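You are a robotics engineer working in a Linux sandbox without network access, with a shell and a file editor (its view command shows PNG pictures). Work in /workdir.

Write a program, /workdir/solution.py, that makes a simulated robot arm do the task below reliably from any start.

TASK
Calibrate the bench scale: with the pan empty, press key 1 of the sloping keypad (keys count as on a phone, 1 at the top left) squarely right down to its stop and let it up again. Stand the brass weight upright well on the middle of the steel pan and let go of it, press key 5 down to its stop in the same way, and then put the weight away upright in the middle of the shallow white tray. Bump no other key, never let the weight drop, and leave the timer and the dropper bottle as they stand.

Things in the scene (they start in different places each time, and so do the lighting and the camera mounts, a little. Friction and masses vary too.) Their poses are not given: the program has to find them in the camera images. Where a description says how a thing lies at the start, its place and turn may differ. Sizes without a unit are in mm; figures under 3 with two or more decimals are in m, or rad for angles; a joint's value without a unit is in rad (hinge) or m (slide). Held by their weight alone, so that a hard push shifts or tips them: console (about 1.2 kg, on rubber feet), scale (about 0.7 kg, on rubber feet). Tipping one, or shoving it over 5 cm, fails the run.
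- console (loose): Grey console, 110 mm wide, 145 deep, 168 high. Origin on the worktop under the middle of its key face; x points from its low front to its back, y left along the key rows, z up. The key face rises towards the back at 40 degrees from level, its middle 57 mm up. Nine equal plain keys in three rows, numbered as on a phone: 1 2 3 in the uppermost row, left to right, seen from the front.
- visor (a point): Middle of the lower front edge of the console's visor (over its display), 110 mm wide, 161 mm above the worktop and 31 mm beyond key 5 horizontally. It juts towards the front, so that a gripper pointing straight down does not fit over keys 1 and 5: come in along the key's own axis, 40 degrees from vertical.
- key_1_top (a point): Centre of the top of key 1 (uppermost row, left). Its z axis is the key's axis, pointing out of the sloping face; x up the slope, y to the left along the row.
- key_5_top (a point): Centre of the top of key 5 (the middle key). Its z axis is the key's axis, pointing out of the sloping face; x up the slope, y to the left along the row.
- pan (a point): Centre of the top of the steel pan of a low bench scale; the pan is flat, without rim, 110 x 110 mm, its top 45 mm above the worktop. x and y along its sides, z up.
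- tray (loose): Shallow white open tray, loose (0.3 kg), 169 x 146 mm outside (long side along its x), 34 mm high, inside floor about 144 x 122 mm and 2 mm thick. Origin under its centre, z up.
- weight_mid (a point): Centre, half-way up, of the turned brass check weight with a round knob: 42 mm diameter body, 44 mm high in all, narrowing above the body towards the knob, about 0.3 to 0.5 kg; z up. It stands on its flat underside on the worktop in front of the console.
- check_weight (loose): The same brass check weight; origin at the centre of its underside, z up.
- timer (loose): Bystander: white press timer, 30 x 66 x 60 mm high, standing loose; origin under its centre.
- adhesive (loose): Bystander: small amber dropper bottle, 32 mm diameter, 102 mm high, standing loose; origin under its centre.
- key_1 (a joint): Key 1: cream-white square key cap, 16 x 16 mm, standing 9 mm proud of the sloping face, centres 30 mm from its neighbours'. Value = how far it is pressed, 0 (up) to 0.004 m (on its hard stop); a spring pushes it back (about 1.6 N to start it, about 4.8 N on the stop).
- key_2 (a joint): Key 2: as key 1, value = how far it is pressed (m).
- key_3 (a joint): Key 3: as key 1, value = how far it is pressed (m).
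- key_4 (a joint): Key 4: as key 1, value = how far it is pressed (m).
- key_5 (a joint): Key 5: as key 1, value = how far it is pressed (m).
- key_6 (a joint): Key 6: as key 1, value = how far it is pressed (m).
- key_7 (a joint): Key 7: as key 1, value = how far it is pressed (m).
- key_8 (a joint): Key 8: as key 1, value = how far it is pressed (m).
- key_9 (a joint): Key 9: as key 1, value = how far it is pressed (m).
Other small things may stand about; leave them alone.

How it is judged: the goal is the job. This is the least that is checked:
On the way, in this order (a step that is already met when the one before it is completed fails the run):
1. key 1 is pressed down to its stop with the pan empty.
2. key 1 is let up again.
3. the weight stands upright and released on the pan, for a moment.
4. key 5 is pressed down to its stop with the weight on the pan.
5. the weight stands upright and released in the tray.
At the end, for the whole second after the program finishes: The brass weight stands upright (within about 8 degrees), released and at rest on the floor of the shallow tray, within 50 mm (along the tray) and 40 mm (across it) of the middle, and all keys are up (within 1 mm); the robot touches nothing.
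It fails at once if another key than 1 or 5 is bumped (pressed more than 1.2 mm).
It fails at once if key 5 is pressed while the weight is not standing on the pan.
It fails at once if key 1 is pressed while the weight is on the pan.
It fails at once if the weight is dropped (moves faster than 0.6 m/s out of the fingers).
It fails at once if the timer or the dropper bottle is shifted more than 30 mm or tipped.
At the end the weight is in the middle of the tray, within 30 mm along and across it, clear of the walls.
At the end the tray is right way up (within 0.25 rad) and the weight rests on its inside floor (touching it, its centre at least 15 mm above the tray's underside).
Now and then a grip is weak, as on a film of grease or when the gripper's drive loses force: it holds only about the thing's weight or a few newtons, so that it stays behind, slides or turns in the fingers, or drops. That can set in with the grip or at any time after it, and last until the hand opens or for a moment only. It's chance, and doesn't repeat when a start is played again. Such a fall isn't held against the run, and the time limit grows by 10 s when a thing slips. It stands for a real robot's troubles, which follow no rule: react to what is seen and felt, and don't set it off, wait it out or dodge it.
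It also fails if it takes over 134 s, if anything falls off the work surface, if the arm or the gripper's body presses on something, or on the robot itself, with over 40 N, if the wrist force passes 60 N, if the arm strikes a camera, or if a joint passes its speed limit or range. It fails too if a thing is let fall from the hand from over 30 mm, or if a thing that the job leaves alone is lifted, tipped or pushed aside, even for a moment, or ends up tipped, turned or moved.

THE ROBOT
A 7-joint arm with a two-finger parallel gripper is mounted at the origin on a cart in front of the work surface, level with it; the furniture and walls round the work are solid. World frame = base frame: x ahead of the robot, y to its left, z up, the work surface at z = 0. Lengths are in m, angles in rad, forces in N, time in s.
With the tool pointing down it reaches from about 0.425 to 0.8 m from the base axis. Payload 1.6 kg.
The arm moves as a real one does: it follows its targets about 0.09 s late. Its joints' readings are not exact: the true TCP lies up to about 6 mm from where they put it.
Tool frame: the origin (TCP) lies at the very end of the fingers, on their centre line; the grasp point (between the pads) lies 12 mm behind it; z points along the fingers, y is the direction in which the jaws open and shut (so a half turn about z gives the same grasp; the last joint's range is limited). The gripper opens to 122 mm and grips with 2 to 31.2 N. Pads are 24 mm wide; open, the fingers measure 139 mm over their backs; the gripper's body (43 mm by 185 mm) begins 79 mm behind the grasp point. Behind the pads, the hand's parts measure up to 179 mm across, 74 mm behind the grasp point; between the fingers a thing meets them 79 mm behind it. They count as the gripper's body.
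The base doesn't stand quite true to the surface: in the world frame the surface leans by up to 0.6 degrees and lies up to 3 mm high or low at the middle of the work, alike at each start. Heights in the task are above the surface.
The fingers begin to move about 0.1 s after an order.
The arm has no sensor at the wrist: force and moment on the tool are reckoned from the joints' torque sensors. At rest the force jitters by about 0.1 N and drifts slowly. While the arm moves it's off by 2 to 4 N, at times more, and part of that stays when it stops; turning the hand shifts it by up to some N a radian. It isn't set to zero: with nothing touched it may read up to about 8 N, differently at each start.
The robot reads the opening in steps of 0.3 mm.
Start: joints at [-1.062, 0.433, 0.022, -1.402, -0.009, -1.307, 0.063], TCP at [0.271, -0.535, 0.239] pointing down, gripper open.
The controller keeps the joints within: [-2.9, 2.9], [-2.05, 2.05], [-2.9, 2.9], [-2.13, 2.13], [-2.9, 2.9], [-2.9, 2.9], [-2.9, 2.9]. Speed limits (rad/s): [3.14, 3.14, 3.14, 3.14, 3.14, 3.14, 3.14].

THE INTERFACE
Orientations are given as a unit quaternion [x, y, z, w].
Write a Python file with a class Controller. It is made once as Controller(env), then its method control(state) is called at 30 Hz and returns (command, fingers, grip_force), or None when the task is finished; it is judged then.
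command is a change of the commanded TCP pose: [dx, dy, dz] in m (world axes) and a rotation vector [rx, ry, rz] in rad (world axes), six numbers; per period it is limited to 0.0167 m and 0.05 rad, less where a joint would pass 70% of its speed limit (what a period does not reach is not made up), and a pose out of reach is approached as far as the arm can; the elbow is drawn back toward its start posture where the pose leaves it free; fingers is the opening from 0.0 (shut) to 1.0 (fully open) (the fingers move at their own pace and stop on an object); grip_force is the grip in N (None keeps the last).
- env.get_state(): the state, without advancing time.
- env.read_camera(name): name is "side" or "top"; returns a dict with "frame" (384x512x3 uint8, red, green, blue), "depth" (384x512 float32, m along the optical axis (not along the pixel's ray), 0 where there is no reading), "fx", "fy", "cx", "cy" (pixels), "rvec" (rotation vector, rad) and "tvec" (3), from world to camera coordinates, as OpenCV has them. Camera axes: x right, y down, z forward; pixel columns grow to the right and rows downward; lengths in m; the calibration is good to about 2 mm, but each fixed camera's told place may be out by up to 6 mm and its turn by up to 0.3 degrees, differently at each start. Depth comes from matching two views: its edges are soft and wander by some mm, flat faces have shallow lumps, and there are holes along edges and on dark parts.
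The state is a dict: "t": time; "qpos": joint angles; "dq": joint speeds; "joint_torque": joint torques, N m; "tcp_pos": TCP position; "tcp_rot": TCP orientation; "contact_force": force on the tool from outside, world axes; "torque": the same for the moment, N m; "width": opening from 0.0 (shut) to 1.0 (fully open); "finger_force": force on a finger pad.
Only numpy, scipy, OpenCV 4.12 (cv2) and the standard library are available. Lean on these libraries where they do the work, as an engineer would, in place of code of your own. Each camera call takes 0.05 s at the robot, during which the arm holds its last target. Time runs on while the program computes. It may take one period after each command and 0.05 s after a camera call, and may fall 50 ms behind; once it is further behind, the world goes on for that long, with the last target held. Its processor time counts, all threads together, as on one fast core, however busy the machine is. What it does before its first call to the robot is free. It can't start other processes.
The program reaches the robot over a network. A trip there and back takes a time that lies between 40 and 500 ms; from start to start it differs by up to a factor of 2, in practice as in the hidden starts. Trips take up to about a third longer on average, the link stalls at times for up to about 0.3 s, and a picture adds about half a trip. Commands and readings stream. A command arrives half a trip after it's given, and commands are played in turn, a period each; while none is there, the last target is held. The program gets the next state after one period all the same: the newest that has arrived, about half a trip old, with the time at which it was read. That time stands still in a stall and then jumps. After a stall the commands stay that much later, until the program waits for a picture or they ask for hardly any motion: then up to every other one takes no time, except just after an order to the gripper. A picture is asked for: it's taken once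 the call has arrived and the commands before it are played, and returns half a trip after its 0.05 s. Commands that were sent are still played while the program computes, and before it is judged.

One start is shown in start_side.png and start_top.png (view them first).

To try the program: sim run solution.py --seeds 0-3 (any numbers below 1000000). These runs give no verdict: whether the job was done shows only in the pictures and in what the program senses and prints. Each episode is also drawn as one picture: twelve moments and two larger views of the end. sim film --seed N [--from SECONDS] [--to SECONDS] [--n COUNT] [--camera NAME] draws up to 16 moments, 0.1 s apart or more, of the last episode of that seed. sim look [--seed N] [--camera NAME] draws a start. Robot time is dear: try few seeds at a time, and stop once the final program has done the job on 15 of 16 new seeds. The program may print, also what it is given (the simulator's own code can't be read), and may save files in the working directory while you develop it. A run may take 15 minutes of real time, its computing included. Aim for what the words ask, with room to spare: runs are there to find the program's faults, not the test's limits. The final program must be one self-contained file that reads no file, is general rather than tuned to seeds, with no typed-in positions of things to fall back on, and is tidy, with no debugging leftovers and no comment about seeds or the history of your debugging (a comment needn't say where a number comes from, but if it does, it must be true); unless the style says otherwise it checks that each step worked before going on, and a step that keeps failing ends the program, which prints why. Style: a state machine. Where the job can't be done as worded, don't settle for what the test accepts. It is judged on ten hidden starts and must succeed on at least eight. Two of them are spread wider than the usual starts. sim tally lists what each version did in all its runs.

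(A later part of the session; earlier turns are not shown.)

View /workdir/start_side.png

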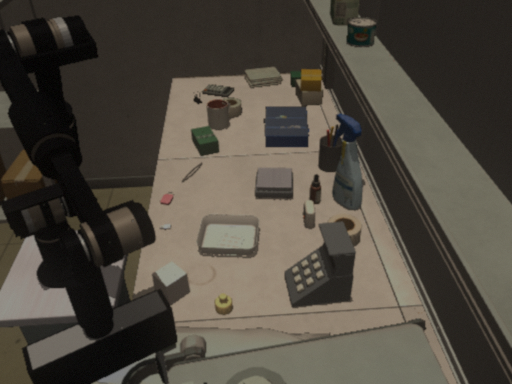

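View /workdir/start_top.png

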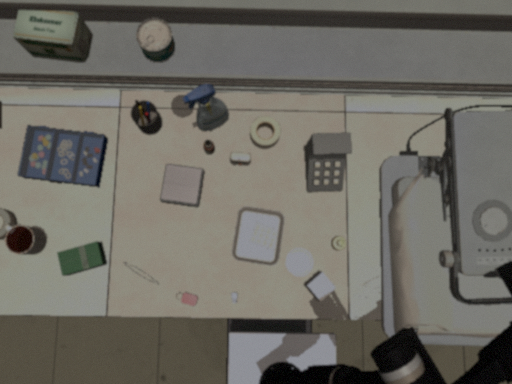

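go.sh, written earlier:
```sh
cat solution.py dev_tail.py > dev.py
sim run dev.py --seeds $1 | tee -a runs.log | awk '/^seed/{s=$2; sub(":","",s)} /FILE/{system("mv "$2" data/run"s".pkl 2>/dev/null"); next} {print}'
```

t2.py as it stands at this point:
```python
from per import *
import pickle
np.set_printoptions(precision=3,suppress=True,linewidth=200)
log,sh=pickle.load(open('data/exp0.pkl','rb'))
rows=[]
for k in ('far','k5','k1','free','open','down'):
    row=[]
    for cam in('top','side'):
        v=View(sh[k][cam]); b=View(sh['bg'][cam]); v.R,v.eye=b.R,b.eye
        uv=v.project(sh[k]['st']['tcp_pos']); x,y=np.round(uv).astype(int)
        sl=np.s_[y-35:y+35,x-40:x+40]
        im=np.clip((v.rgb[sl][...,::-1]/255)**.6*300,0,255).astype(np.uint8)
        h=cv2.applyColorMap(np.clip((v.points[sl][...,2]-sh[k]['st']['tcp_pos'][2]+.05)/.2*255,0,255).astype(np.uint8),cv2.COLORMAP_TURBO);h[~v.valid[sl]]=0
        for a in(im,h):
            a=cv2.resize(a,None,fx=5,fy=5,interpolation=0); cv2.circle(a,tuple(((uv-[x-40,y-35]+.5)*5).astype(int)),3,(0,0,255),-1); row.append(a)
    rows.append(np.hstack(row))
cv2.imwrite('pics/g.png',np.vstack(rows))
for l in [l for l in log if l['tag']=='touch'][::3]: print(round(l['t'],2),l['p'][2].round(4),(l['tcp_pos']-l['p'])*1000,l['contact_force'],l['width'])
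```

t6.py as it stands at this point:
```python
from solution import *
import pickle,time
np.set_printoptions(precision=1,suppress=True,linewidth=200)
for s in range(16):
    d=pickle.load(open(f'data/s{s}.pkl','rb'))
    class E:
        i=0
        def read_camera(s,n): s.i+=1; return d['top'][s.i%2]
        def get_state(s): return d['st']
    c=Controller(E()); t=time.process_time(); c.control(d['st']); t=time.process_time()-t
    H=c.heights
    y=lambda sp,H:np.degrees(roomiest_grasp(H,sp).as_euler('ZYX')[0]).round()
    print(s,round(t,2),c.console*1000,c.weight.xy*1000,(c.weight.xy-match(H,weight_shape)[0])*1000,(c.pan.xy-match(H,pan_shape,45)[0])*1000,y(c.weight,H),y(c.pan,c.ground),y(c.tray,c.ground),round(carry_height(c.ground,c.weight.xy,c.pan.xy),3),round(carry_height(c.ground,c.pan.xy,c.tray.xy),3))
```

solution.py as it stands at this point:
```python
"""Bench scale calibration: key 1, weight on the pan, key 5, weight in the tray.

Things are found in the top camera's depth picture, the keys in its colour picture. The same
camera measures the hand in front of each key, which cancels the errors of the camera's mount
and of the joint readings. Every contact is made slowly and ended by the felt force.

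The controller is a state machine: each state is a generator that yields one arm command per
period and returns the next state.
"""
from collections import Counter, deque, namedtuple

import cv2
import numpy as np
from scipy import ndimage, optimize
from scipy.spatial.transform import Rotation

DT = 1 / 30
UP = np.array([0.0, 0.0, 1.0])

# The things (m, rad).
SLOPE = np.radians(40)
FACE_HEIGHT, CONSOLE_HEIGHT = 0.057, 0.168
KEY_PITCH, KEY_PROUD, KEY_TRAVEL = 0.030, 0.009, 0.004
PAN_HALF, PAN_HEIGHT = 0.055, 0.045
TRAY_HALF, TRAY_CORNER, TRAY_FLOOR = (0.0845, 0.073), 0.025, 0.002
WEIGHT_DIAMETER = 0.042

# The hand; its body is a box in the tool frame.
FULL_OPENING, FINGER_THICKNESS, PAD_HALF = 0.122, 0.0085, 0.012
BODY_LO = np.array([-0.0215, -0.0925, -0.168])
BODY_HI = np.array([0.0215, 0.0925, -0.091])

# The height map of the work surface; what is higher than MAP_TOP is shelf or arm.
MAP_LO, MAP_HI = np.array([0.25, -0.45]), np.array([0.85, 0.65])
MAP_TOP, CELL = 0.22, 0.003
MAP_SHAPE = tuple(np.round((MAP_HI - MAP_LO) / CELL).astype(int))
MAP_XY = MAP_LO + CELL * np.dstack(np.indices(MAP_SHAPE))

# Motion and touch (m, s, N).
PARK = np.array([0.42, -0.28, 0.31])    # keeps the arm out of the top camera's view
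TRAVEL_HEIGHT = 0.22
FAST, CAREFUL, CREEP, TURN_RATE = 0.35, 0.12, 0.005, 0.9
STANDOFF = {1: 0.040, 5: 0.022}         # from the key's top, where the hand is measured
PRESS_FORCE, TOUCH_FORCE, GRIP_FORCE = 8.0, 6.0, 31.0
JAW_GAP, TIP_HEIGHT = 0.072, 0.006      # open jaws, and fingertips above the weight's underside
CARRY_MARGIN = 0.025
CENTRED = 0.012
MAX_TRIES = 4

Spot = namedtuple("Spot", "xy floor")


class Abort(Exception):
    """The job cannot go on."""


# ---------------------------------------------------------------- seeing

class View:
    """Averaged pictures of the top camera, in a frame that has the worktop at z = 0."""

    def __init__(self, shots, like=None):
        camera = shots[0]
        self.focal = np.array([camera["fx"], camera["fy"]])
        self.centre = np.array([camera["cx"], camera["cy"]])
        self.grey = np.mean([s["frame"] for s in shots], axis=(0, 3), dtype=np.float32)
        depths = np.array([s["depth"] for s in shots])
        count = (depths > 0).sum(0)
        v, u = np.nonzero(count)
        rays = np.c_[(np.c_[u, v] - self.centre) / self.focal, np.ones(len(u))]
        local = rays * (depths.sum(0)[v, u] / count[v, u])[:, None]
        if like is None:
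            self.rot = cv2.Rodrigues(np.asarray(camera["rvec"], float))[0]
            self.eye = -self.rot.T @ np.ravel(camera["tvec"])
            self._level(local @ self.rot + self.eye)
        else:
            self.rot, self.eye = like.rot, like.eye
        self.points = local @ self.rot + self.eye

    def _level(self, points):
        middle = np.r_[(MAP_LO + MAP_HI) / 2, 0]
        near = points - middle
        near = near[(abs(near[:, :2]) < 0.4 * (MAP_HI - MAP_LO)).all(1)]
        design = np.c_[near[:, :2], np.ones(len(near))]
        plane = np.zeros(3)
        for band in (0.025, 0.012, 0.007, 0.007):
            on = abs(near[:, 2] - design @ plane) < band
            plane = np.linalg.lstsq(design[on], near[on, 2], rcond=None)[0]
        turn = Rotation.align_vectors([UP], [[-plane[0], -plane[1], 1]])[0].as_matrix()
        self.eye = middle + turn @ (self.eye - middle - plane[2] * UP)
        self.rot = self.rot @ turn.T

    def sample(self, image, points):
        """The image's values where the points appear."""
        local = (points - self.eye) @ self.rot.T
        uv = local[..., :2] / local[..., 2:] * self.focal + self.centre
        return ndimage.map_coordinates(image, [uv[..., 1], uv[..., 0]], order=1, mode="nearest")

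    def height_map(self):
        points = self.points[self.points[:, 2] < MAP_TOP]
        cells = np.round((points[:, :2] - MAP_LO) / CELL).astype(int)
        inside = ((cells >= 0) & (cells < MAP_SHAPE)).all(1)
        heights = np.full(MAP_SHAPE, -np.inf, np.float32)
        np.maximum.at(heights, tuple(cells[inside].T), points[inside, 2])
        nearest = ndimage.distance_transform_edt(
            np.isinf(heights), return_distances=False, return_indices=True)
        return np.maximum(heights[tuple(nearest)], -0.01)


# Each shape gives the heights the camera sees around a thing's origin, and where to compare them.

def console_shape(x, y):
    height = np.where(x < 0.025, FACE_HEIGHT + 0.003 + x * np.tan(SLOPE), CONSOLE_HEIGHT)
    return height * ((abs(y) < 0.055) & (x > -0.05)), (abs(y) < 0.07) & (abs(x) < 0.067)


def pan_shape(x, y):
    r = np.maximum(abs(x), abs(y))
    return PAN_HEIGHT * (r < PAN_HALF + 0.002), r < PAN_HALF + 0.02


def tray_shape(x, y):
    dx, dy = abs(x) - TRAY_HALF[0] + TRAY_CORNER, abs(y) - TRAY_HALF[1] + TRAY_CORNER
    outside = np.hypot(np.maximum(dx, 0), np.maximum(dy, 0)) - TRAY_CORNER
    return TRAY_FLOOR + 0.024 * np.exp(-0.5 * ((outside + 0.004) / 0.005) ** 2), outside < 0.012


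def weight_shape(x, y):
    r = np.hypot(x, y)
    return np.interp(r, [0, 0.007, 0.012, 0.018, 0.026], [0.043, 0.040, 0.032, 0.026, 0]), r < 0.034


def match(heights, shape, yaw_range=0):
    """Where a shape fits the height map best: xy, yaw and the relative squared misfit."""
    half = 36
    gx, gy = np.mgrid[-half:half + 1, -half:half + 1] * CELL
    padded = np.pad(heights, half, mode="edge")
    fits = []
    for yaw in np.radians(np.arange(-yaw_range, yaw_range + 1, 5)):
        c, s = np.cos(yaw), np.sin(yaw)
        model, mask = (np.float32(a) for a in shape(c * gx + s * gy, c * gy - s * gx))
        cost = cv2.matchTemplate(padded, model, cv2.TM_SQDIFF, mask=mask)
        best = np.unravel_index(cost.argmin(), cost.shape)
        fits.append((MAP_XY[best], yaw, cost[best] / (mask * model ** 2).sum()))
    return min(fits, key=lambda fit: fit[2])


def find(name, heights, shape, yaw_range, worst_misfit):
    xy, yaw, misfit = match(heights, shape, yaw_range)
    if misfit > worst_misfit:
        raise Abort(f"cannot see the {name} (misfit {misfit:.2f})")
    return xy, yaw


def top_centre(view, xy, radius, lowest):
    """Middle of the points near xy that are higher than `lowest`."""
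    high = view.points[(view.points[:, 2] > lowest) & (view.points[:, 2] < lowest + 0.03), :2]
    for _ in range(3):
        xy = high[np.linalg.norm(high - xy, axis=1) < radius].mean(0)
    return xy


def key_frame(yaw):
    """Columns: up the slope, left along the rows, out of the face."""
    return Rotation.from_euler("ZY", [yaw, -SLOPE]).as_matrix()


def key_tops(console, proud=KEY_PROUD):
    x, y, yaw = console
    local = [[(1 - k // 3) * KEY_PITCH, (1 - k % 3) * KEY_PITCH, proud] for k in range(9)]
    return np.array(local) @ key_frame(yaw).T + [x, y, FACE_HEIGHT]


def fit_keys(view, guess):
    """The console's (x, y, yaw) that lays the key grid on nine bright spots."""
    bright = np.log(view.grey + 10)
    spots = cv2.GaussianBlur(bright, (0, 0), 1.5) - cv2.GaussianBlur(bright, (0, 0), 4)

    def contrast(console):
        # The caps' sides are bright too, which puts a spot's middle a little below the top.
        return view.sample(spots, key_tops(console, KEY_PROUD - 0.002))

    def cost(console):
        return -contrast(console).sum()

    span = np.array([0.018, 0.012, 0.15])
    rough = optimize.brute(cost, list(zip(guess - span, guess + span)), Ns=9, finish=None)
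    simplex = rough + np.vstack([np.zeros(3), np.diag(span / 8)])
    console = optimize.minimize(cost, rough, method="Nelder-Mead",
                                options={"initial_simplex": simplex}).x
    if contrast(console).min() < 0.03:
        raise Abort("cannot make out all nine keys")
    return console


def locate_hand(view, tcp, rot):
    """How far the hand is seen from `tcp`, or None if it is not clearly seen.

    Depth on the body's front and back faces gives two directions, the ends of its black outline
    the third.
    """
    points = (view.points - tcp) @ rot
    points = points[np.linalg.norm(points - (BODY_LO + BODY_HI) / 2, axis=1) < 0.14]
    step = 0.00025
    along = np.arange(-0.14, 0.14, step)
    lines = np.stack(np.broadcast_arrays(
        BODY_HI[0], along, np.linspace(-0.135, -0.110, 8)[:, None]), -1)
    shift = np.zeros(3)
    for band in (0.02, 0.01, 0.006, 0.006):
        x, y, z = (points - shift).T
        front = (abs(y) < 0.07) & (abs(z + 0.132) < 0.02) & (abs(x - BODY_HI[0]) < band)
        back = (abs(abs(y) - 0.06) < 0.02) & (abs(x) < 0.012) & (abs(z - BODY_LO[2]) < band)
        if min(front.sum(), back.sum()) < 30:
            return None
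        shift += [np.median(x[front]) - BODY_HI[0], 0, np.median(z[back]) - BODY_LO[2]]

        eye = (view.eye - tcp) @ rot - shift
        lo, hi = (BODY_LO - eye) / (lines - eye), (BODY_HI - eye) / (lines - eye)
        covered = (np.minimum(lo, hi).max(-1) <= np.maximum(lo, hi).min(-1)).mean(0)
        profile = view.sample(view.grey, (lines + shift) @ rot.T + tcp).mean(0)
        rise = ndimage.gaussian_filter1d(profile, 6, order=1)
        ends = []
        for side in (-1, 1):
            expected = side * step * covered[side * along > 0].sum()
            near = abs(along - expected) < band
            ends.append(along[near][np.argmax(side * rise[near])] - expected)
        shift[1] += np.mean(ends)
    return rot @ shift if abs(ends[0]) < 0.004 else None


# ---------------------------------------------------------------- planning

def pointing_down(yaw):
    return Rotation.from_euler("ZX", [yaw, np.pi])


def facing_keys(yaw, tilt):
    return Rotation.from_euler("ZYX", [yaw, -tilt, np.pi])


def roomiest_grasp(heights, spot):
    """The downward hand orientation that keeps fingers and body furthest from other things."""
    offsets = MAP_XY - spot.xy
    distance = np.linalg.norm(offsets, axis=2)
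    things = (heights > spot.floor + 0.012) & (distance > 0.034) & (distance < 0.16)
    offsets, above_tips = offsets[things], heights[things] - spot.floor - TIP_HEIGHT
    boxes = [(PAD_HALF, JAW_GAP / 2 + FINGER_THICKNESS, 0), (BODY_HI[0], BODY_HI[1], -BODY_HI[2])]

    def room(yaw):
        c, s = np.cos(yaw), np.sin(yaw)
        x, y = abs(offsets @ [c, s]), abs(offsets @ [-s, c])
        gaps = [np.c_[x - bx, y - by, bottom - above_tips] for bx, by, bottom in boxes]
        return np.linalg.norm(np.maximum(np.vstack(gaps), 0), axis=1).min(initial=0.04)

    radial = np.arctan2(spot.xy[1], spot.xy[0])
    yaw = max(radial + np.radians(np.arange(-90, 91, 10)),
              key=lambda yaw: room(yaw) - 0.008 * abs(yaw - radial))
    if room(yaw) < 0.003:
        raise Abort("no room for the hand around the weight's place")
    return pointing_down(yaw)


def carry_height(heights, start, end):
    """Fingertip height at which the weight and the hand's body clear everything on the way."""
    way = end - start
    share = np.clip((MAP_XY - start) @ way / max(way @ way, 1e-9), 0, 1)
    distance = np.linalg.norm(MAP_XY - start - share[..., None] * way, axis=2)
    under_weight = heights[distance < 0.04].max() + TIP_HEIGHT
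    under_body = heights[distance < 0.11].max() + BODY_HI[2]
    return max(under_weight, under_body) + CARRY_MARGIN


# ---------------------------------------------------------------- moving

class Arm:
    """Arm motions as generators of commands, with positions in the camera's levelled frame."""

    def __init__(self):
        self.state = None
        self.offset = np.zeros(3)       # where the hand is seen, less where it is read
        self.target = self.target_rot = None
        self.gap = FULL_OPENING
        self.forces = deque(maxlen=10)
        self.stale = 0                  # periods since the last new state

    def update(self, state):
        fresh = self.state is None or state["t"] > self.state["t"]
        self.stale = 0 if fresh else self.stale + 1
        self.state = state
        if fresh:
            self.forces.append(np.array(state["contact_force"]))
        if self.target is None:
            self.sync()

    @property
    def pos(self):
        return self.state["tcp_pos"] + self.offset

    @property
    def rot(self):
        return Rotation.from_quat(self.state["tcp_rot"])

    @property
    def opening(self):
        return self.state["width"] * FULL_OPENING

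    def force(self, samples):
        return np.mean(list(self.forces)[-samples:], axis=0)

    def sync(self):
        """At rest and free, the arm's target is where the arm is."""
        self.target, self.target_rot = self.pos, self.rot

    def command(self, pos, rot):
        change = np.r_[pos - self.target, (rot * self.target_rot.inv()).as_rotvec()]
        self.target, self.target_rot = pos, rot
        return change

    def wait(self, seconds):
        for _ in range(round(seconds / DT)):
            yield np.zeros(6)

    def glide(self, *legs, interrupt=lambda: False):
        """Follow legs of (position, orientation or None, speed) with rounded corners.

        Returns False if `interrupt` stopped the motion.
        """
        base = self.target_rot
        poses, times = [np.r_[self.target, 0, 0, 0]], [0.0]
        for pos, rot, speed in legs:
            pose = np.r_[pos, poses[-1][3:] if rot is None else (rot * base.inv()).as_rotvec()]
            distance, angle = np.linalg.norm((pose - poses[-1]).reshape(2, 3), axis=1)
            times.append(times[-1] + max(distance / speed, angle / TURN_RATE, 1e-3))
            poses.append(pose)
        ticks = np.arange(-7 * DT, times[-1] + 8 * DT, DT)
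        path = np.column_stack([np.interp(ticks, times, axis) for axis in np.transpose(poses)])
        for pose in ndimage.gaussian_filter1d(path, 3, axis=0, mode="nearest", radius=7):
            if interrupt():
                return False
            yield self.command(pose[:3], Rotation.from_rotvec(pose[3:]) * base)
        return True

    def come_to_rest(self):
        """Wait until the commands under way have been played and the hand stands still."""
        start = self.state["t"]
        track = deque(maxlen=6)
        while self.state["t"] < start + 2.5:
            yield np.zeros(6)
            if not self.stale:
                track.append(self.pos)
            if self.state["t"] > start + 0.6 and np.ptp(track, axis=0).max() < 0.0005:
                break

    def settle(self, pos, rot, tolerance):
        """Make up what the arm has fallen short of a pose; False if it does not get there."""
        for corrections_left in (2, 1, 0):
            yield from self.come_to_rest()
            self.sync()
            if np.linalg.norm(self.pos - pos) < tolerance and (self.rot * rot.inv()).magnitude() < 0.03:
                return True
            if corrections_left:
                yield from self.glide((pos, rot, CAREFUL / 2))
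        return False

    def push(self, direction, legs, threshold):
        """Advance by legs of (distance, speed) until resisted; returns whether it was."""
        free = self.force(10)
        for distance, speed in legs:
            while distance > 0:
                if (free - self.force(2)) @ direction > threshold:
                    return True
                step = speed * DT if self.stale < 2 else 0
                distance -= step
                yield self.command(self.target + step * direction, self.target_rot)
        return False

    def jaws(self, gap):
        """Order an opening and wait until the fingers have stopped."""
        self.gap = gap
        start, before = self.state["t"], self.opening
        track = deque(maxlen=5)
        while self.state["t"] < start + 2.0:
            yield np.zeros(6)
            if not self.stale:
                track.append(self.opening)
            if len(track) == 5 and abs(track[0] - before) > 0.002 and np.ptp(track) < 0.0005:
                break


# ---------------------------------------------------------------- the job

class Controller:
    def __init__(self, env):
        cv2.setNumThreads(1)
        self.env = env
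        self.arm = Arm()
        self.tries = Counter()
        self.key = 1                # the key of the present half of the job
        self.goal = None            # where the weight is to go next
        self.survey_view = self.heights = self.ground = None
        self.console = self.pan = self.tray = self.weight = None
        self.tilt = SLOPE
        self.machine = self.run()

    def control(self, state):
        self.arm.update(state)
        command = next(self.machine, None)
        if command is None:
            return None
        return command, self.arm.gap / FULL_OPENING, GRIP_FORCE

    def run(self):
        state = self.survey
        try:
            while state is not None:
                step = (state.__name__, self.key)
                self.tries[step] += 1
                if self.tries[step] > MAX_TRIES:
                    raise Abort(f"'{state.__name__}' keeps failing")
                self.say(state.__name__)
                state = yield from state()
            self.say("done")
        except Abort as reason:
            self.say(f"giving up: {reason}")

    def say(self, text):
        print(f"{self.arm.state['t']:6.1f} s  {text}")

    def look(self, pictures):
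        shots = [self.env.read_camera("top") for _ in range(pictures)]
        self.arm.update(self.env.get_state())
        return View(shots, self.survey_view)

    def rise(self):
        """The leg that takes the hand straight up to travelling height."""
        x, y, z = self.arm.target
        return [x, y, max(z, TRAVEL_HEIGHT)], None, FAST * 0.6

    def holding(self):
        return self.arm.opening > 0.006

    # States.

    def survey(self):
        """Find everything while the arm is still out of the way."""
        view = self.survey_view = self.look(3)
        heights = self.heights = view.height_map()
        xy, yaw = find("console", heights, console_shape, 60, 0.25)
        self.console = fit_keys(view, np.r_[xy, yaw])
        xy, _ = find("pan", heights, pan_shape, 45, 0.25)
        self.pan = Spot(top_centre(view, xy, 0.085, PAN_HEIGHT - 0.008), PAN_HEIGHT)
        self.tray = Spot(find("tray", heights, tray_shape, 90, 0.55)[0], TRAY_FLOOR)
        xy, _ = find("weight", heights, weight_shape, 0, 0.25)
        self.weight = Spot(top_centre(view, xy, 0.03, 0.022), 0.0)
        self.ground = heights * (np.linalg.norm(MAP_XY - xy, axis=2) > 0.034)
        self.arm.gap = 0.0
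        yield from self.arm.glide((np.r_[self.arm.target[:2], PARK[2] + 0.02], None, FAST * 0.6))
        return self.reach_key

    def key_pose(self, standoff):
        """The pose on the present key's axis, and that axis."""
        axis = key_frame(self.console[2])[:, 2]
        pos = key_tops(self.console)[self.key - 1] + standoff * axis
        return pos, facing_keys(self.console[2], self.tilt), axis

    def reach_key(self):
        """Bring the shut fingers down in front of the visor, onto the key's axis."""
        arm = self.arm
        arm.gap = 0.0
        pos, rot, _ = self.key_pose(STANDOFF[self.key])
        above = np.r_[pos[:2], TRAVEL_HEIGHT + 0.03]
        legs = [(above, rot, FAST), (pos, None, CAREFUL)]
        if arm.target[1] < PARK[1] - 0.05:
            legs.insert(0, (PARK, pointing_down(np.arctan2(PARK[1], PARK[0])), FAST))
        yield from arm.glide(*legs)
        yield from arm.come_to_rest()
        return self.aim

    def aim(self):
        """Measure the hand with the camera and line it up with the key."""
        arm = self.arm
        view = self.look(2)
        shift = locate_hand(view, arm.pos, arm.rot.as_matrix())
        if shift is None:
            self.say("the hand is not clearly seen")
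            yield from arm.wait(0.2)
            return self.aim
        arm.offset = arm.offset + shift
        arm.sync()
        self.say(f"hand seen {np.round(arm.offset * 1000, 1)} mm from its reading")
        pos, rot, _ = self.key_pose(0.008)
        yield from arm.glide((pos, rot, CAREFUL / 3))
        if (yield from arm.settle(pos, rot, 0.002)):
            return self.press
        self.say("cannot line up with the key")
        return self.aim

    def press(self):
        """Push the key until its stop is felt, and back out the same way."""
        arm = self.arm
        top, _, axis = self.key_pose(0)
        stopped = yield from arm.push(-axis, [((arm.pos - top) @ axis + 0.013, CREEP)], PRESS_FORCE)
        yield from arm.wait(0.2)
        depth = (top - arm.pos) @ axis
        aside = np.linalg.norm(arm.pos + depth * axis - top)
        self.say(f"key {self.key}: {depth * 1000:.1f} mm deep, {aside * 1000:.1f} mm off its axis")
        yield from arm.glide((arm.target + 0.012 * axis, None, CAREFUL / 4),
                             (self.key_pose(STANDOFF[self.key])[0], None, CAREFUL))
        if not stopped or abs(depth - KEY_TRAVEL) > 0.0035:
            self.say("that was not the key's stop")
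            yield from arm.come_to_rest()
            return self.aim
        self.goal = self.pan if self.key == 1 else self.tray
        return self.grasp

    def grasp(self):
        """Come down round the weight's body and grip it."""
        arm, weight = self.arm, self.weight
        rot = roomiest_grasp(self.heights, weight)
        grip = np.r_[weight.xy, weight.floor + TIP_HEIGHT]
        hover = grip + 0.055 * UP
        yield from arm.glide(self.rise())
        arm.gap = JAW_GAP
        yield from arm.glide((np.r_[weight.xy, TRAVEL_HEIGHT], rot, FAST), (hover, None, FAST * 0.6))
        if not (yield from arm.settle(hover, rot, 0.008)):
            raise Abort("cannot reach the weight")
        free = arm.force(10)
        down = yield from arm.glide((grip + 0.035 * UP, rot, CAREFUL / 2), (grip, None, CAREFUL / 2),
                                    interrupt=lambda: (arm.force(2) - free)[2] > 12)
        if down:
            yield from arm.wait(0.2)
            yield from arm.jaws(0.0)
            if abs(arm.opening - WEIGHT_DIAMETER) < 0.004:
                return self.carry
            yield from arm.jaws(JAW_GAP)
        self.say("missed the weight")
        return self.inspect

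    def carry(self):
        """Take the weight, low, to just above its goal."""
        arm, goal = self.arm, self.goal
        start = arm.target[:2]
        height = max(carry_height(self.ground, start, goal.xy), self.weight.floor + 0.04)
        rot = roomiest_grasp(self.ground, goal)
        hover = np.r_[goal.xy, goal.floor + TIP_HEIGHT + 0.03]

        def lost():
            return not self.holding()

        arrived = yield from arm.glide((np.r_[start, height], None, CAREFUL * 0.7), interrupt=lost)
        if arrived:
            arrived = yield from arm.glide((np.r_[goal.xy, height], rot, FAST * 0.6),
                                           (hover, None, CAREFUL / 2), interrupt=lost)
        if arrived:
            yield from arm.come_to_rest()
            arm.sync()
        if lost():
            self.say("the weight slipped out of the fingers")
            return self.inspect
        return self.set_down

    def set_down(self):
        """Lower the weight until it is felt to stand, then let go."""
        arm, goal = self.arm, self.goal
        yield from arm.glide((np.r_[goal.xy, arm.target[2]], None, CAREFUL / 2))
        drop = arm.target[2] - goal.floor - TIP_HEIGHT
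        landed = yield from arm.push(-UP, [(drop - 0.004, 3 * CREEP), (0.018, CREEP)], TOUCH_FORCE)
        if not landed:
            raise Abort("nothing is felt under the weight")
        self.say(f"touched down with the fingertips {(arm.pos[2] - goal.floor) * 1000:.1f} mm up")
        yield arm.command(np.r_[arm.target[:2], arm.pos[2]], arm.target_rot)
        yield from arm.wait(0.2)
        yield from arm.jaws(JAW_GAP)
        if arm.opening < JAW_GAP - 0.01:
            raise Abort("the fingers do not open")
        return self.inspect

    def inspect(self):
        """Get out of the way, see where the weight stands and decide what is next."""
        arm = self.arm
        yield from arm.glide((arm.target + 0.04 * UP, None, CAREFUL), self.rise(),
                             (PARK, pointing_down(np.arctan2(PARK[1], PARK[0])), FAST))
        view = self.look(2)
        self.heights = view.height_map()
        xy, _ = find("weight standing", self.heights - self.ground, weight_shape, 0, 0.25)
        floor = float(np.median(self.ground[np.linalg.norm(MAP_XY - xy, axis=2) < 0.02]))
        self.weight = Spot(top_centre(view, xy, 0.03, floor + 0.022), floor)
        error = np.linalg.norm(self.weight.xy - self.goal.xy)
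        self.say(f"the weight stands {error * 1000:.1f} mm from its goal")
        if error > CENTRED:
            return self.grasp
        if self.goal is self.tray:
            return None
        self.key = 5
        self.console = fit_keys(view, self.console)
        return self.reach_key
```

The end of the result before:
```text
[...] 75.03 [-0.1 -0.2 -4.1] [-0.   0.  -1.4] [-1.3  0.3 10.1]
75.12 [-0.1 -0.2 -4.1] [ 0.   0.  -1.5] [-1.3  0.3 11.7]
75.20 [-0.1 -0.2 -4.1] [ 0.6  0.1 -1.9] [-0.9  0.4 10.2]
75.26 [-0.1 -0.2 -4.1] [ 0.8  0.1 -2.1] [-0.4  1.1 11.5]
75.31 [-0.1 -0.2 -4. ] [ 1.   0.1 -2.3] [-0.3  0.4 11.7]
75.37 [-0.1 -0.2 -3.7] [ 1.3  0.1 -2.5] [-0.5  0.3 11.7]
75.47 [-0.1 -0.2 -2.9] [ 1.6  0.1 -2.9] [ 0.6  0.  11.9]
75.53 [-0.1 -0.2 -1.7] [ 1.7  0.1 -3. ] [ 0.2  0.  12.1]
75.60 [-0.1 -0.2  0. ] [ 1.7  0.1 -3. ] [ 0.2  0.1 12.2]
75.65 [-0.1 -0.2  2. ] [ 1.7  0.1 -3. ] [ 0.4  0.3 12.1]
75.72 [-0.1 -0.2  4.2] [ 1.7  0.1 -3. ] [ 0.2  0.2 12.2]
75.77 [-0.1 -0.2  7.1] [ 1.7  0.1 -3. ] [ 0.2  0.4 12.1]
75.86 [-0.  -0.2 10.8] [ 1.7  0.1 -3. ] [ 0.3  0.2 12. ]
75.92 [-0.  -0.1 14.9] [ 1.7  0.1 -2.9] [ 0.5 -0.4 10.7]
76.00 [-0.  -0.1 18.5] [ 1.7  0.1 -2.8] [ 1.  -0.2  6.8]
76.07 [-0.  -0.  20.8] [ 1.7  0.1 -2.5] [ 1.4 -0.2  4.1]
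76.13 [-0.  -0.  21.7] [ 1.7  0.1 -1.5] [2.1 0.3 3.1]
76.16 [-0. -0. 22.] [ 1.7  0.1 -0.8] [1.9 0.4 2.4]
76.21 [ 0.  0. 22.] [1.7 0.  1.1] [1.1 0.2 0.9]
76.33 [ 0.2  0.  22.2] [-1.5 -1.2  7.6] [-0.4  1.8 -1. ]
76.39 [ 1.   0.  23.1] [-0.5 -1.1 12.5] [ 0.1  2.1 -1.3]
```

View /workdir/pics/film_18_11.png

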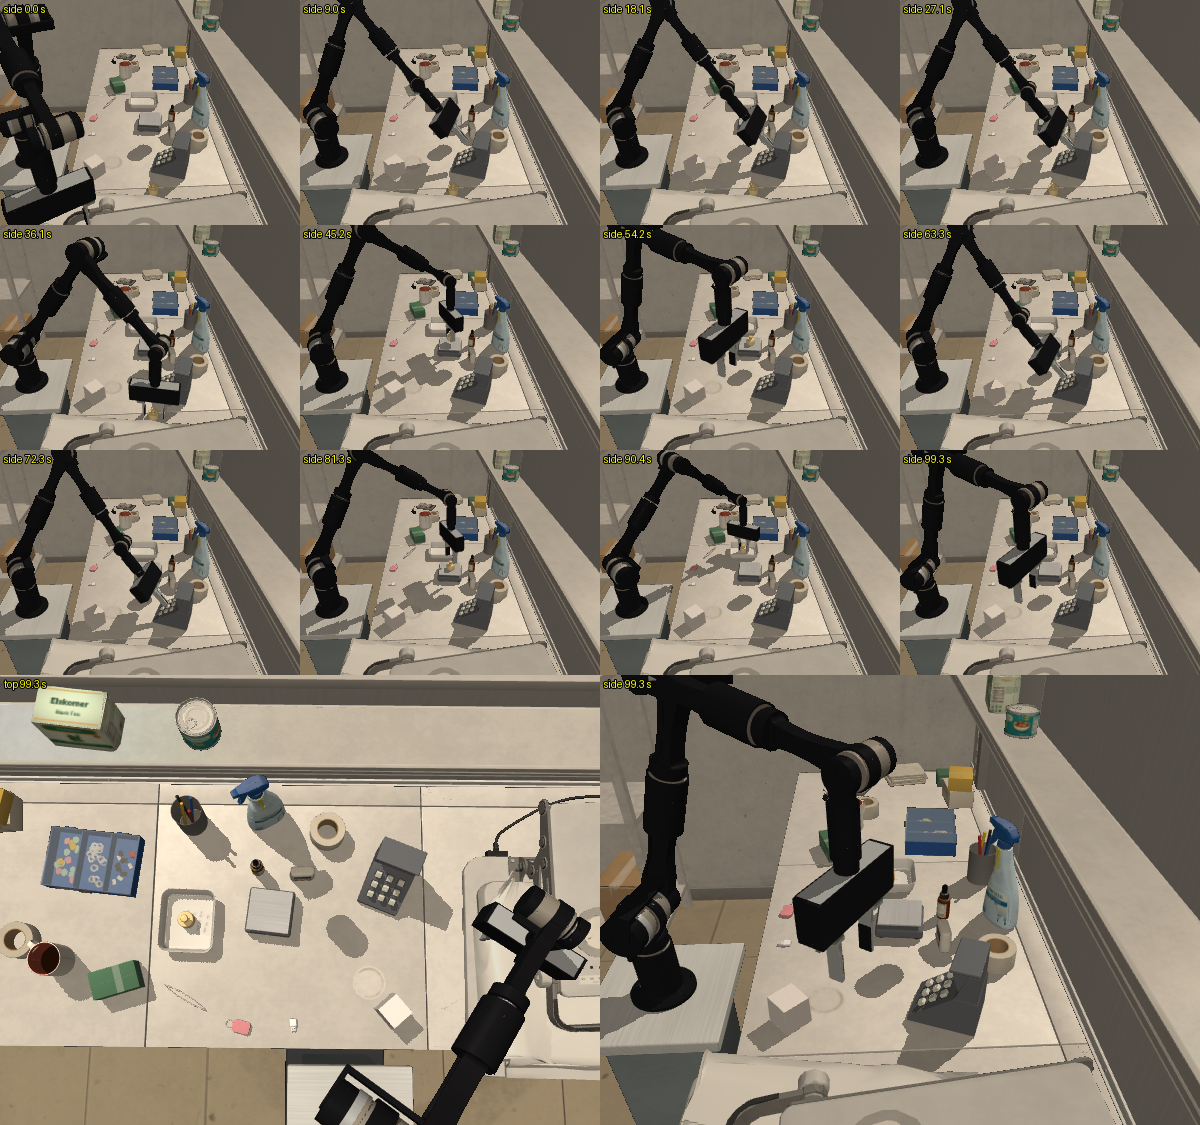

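```bash
cd /workdir; cat > t7.py <<'E'
from solution import *
import pickle
np.set_printoptions(precision=1,suppress=True,linewidth=200)
log,sh=pickle.load(open('data/exp0.pkl','rb'))
def edges(v,tcp,R,x,ys):
    zs=np.arange(-.2,-.06,.00025)
    L=np.stack(np.broadcast_arrays(x,ys[:,None],zs),-1)
    p=v.sample(v.grey,L@R.T+tcp).mean(0); g=ndimage.gaussian_filter1d(p,6,order=1)
    a=zs<-.14; return np.array([zs[a][g[a].argmin()],zs[~a][g[~a].argmax()]])*1000
b=View(sh['bg']['top'])
for k in('far','k5','k1','free'):
    v=View(sh[k]['top'],b); st=sh[k]['st'];R=Rotation.from_quat(st['tcp_rot']).as_matrix(); t=st['tcp_pos']+locate_hand(v,st['tcp_pos'],R)
    print(k,edges(v,t,R,.0215,np.linspace(.06,.08,9)),edges(v,t,R,.0215,-np.linspace(.06,.08,9)))
# console face plane beside the keys
for s in range(16):
    d=pickle.load(open(f'data/s{s}.pkl','rb'))
    v=View(d['top']); xy,yaw,_=match(v.height_map(),console_shape,60); c=fit_keys(v,np.r_[xy,yaw])
    F=key_frame(c[2]); q=(v.points-[c[0],c[1],FACE_HEIGHT])@F
    a=(abs(q[:,:2])<.03).all(1)&(abs(q[:,2])<.02); lo=(abs(q[:,0]+.051)<.004)&(abs(q[:,1])<.035)&(abs(q[:,2])<.015)
    w=(v.points-[c[0],c[1],0])@Rotation.from_euler('z',c[2]).as_matrix(); top=(abs(w[:,1])<.04)&(abs(w[:,0]-.055)<.015)&(w[:,2]>.15)&(w[:,2]<.2)
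    pan=match(v.height_map(),pan_shape,45)[0]; pp=(np.linalg.norm(v.points[:,:2]-pan,axis=1)<.04)
    print(s,np.array([q[a,2].mean(),q[lo,2].mean(),np.median(w[top,2]),np.median(v.points[pp,2])])*1000)
# rectified key face
ims=[]
for s in (0,1,2,3,5,7,10,14):
    d=pickle.load(open(f'data/s{s}.pkl','rb'))
    v=View(d['top']); xy,yaw,_=match(v.height_map(),console_shape,60); c=fit_keys(v,np.r_[xy,yaw]);F=key_frame(c[2])
    u,l=np.mgrid[.08:-.08:-.0004,.08:-.08:-.0004]
    im=v.sample(v.grey,np.dstack([u,l,0*u+.009])@F.T+[c[0],c[1],FACE_HEIGHT]); im=cv2.cvtColor(np.clip(im*1.5,0,255).astype(np.uint8),8)
    for i in(-75,0,75):
        for j in(-75,0,75): cv2.rectangle(im,(180+i,180+j),(220+i,220+j),(0,0,255),1)
    ims.append(im[:400,:400])
cv2.imwrite('pics/g.png',np.vstack([np.hstack(ims[:4]),np.hstack(ims[4:])]))
E
python3 t7.py
```

View /workdir/pics/g.png

```text
far [-169.2  -98. ] [-170.5  -99.2]
k5 [-168.   -95.7] [-168.7  -97.2]
k1 [-169.2  -97.2] [-169.2  -98.5]
free [-167.7  -97. ] [-169.2  -98. ]
0 [  4.3   2.4 166.8  45.7]
1 [  5.    0.8 167.6  44.1]
2 [  3.2   2.9 166.8  45.3]
3 [  4.6   2.3 167.1  44.9]
4 [  4.6   2.3 167.8  46.3]
5 [  4.6   1.5 168.3  44.4]
6 [  4.7   1.2 167.   45.6]
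7 [  4.4   2.  168.6  45.7]
8 [  4.2   2.5 167.5  45.4]
9 [  5.    1.  168.4  45.7]
10 [  4.6   0.8 168.4  45.5]
11 [  5.6   2.6 168.6  45.5]
12 [  5.2   2.7 168.1  45.1]
13 [  4.8   1.9 167.1  45.3]
14 [  3.8   2.3 168.   45.2]
15 [  4.4   3.4 168.8  45.1]
```

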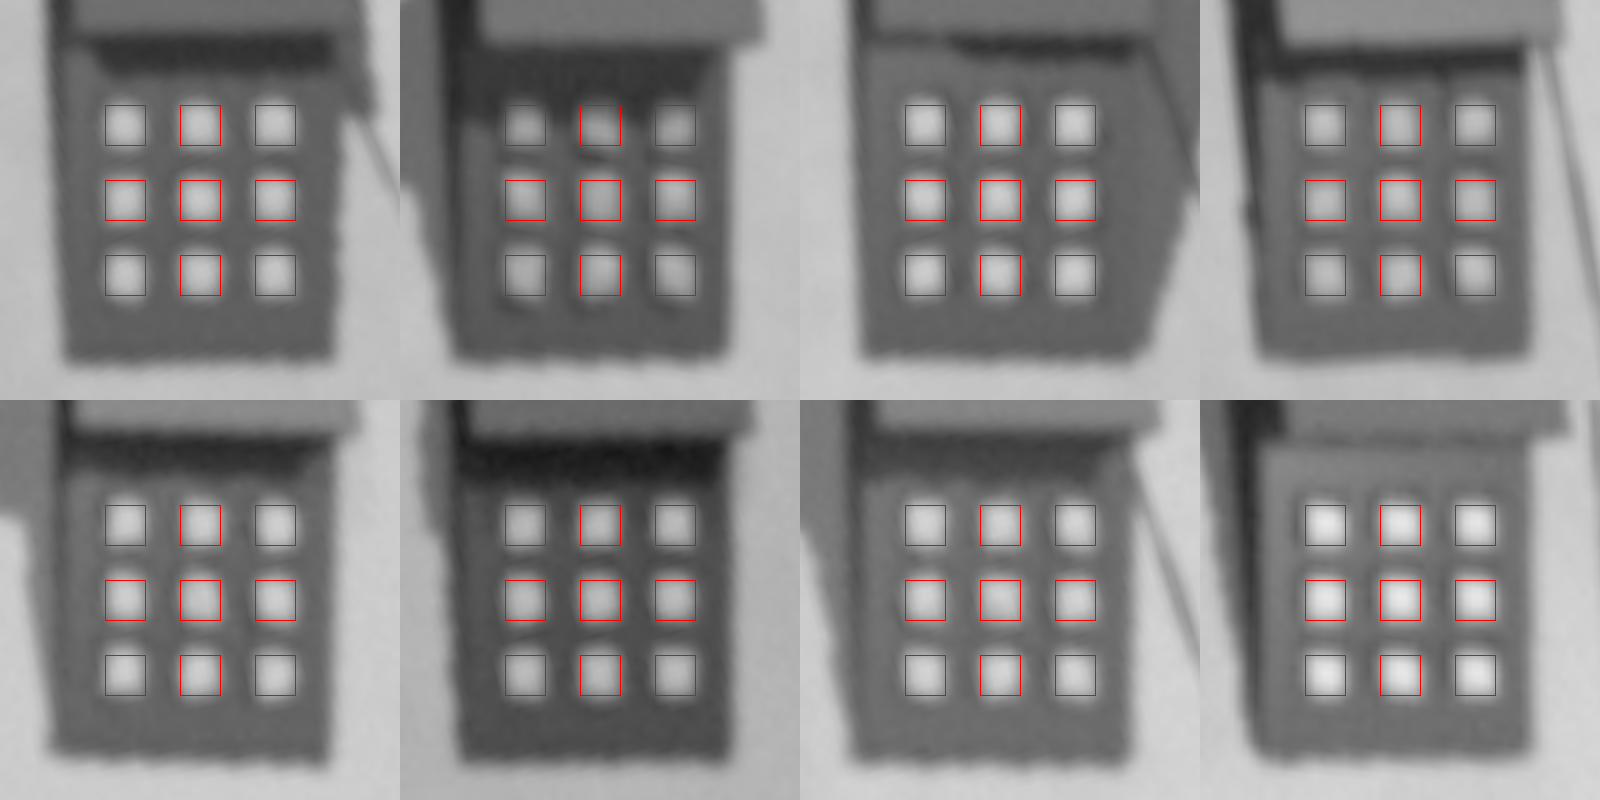

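```bash
cd /workdir; python3 - <<'E'
s=open('solution.py').read()
def rep(a,b):
    global s
    assert s.count(a)==1,a
    s=s.replace(a,b)
rep("FACE_HEIGHT, CONSOLE_HEIGHT = 0.057, 0.168\n","FACE_HEIGHT = 0.059                     # under key 5, as the depth camera sees it\nCONSOLE_HEIGHT = 0.168\n")
rep("-0.0925, -0.168]","-0.0925, -0.170]")
rep("FACE_HEIGHT + 0.003 + x","FACE_HEIGHT + 0.005 + x")
rep("FAST, CAREFUL, CREEP, TURN_RATE = 0.35, 0.12, 0.005, 0.9","FAST, CAREFUL, CREEP, FEEL, TURN_RATE = 0.35, 0.12, 0.004, 0.0015, 0.9")
rep("PRESS_FORCE, TOUCH_FORCE, GRIP_FORCE = 8.0, 6.0, 31.0","SPRING_FORCE, STOP_FORCE = 2.2, 6.5     # a key has begun to move; it is on its stop\nTOUCH_FORCE, GRIP_FORCE = 6.0, 31.0")
a=s.index("    def push(");b=s.index("    def jaws(")
s=s[:a]+'''    def push(self, direction, distance, threshold, speed):
        """Advance until resisted by `threshold`; False if that takes more than `distance`.

        `speed` is a function of the way gone and the resistance felt. The arm holds back while
        the link stalls.
        """
        free, gone = self.force(10), 0.0
        while gone < distance:
            resistance = (free - self.force(3)) @ direction
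            if resistance > threshold:
                return True
            step = speed(gone, resistance) * DT if self.stale < 2 else 0.0
            gone += step
            yield self.command(self.target + step * direction, self.target_rot)
        return False

    def ease_off(self, direction, distance):
        """Take the pressure off a contact without the delay of a smooth start."""
        for _ in range(round(distance / 0.001)):
            yield self.command(self.target + 0.001 * direction, self.target_rot)

'''+s[b:]
a=s.index("        stopped = yield from arm.push(");b=s.index("        if not stopped or")
s=s[:a]+'''        stopped = yield from arm.push(-axis, (arm.pos - top) @ axis + 0.012, STOP_FORCE,
                                      lambda _, felt: CREEP if felt < SPRING_FORCE else FEEL)
        depth = (top - arm.pos) @ axis
        aside = np.linalg.norm(arm.pos + depth * axis - top)
        self.say(f"key {self.key}: {depth * 1000:.1f} mm deep, {aside * 1000:.1f} mm off its axis")
        yield from arm.ease_off(axis, 0.012)
        yield from arm.glide((self.key_pose(STANDOFF[self.key])[0], None, CAREFUL / 2))
'''+s[b:]
rep("landed = yield from arm.push(-UP, [(drop - 0.004, 3 * CREEP), (0.018, CREEP)], TOUCH_FORCE)",
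"""landed = yield from arm.push(-UP, drop + 0.014, TOUCH_FORCE,
                                     lambda gone, _: 4 * CREEP if gone < drop - 0.002 else CREEP)""")
open('solution.py','w').write(s)
E
bash go.sh 3; bash go.sh 8;  bash go.sh 1-2
```

```text
seed 3: ran (74.25 s, 0.94 s of it while the program computed)
  peaks (forces smoothed over 0.04 s; joint_speed as a share of its limit): {'wrist_N': 12.64, 'joint_speed': 0.75}
  printed:
       0.0 s  survey
       3.6 s  reach_key
       8.2 s  aim
       9.5 s  hand seen [-1.5 -2.2  2.9] mm from its reading
      11.7 s  press
      15.5 s  key 1: 2.6 mm deep, 0.1 mm off its axis
      16.9 s  grasp
      23.8 s  carry
      29.1 s  set_down
      33.0 s  touched down with the fingertips 6.0 mm up
      34.2 s  inspect
      39.2 s  the weight stands 1.7 mm from its goal
      39.2 s  reach_key
      42.9 s  aim
      44.4 s  hand seen [-2.2 -2.5  3.2] mm from its reading
      46.0 s  press
      49.5 s  key 5: 2.0 mm deep, 0.0 mm off its axis
      50.6 s  grasp
      58.2 s  carry
      61.8 s  set_down
      66.5 s  touched down with the fingertips 1.8 mm up
      67.8 s  inspect
      72.6 s  the weight stands 5.6 mm from its goal
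      72.6 s  done
seed 3 drawn, picture: /workdir/pics/film_20_3.png
1 run
seed 8: ran (70.71 s, 0.97 s of it while the program computed)
  peaks (forces smoothed over 0.04 s; joint_speed as a share of its limit): {'wrist_N': 14.42, 'joint_speed': 0.78}
  printed:
       0.0 s  survey
       3.2 s  reach_key
       7.8 s  aim
       8.9 s  hand seen [-2.6  1.2  3. ] mm from its reading
      11.0 s  press
      14.7 s  key 1: 3.7 mm deep, 0.0 mm off its axis
      16.2 s  grasp
      23.1 s  carry
      27.3 s  set_down
      30.9 s  touched down with the fingertips 5.0 mm up
      32.1 s  inspect
      35.8 s  the weight stands 3.9 mm from its goal
      35.8 s  reach_key
      39.7 s  aim
      40.9 s  hand seen [-2.7  0.6  2. ] mm from its reading
      42.6 s  press
      46.9 s  key 5: 3.8 mm deep, 0.1 mm off its axis
      48.1 s  grasp
      54.7 s  carry
      59.6 s  set_down
      63.3 s  touched down with the fingertips 6.4 mm up
      64.6 s  inspect
      69.1 s  the weight stands 1.2 mm from its goal
      69.1 s  done
seed 8 drawn, picture: /workdir/pics/film_21_8.png
1 run
seed 1: ran (73.44 s, 1.02 s of it while the program computed)
  peaks (forces smoothed over 0.04 s; joint_speed as a share of its limit): {'wrist_N': 10.33, 'joint_speed': 0.77}
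  printed:
       0.0 s  survey
       2.9 s  reach_key
       7.5 s  aim
       8.3 s  hand seen [-4.4 10.3  2.8] mm from its reading
      10.4 s  press
      14.5 s  key 1: 3.9 mm deep, 0.1 mm off its axis
      16.0 s  grasp
      23.0 s  carry
      30.0 s  set_down
      33.5 s  touched down with the fingertips 7.0 mm up
      34.6 s  inspect
      38.9 s  the weight stands 1.6 mm from its goal
      38.9 s  reach_key
      43.1 s  aim
      44.0 s  hand seen [-5.3  9.7  2.7] mm from its reading
      45.6 s  press
      49.7 s  key 5: 3.2 mm deep, 0.1 mm off its axis
      50.8 s  grasp
      57.8 s  carry
      62.0 s  set_down
      66.6 s  touched down with the fingertips 1.2 mm up
      67.6 s  inspect
      71.9 s  the weight stands 6.7 mm from its goal
      71.9 s  done
seed 2: ran (75.53 s, 1.06 s of it while the program computed)
  peaks (forces smoothed over 0.04 s; joint_speed as a share of its limit): {'wrist_N': 12.42, 'joint_speed': 0.7}
  printed:
       0.0 s  survey
       3.3 s  reach_key
       7.6 s  aim
       8.8 s  hand seen [3.6 7.7 4.5] mm from its reading
      13.7 s  press
      17.8 s  key 1: 2.2 mm deep, 0.0 mm off its axis
      19.2 s  grasp
      26.0 s  carry
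      31.1 s  set_down
      34.3 s  touched down with the fingertips 8.7 mm up
      35.5 s  inspect
      40.2 s  the weight stands 2.4 mm from its goal
      40.2 s  reach_key
      44.2 s  aim
      45.3 s  hand seen [3.9 5.  3.4] mm from its reading
      46.8 s  press
      50.4 s  key 5: 3.5 mm deep, 0.2 mm off its axis
      51.6 s  grasp
      59.0 s  carry
      63.5 s  set_down
      68.4 s  touched down with the fingertips 2.2 mm up
      69.5 s  inspect
      73.9 s  the weight stands 7.0 mm from its goal
      73.9 s  done
seed 1 drawn, picture: /workdir/pics/film_23_1.png
seed 2 drawn, picture: /workdir/pics/film_23_2.png
2 run
```

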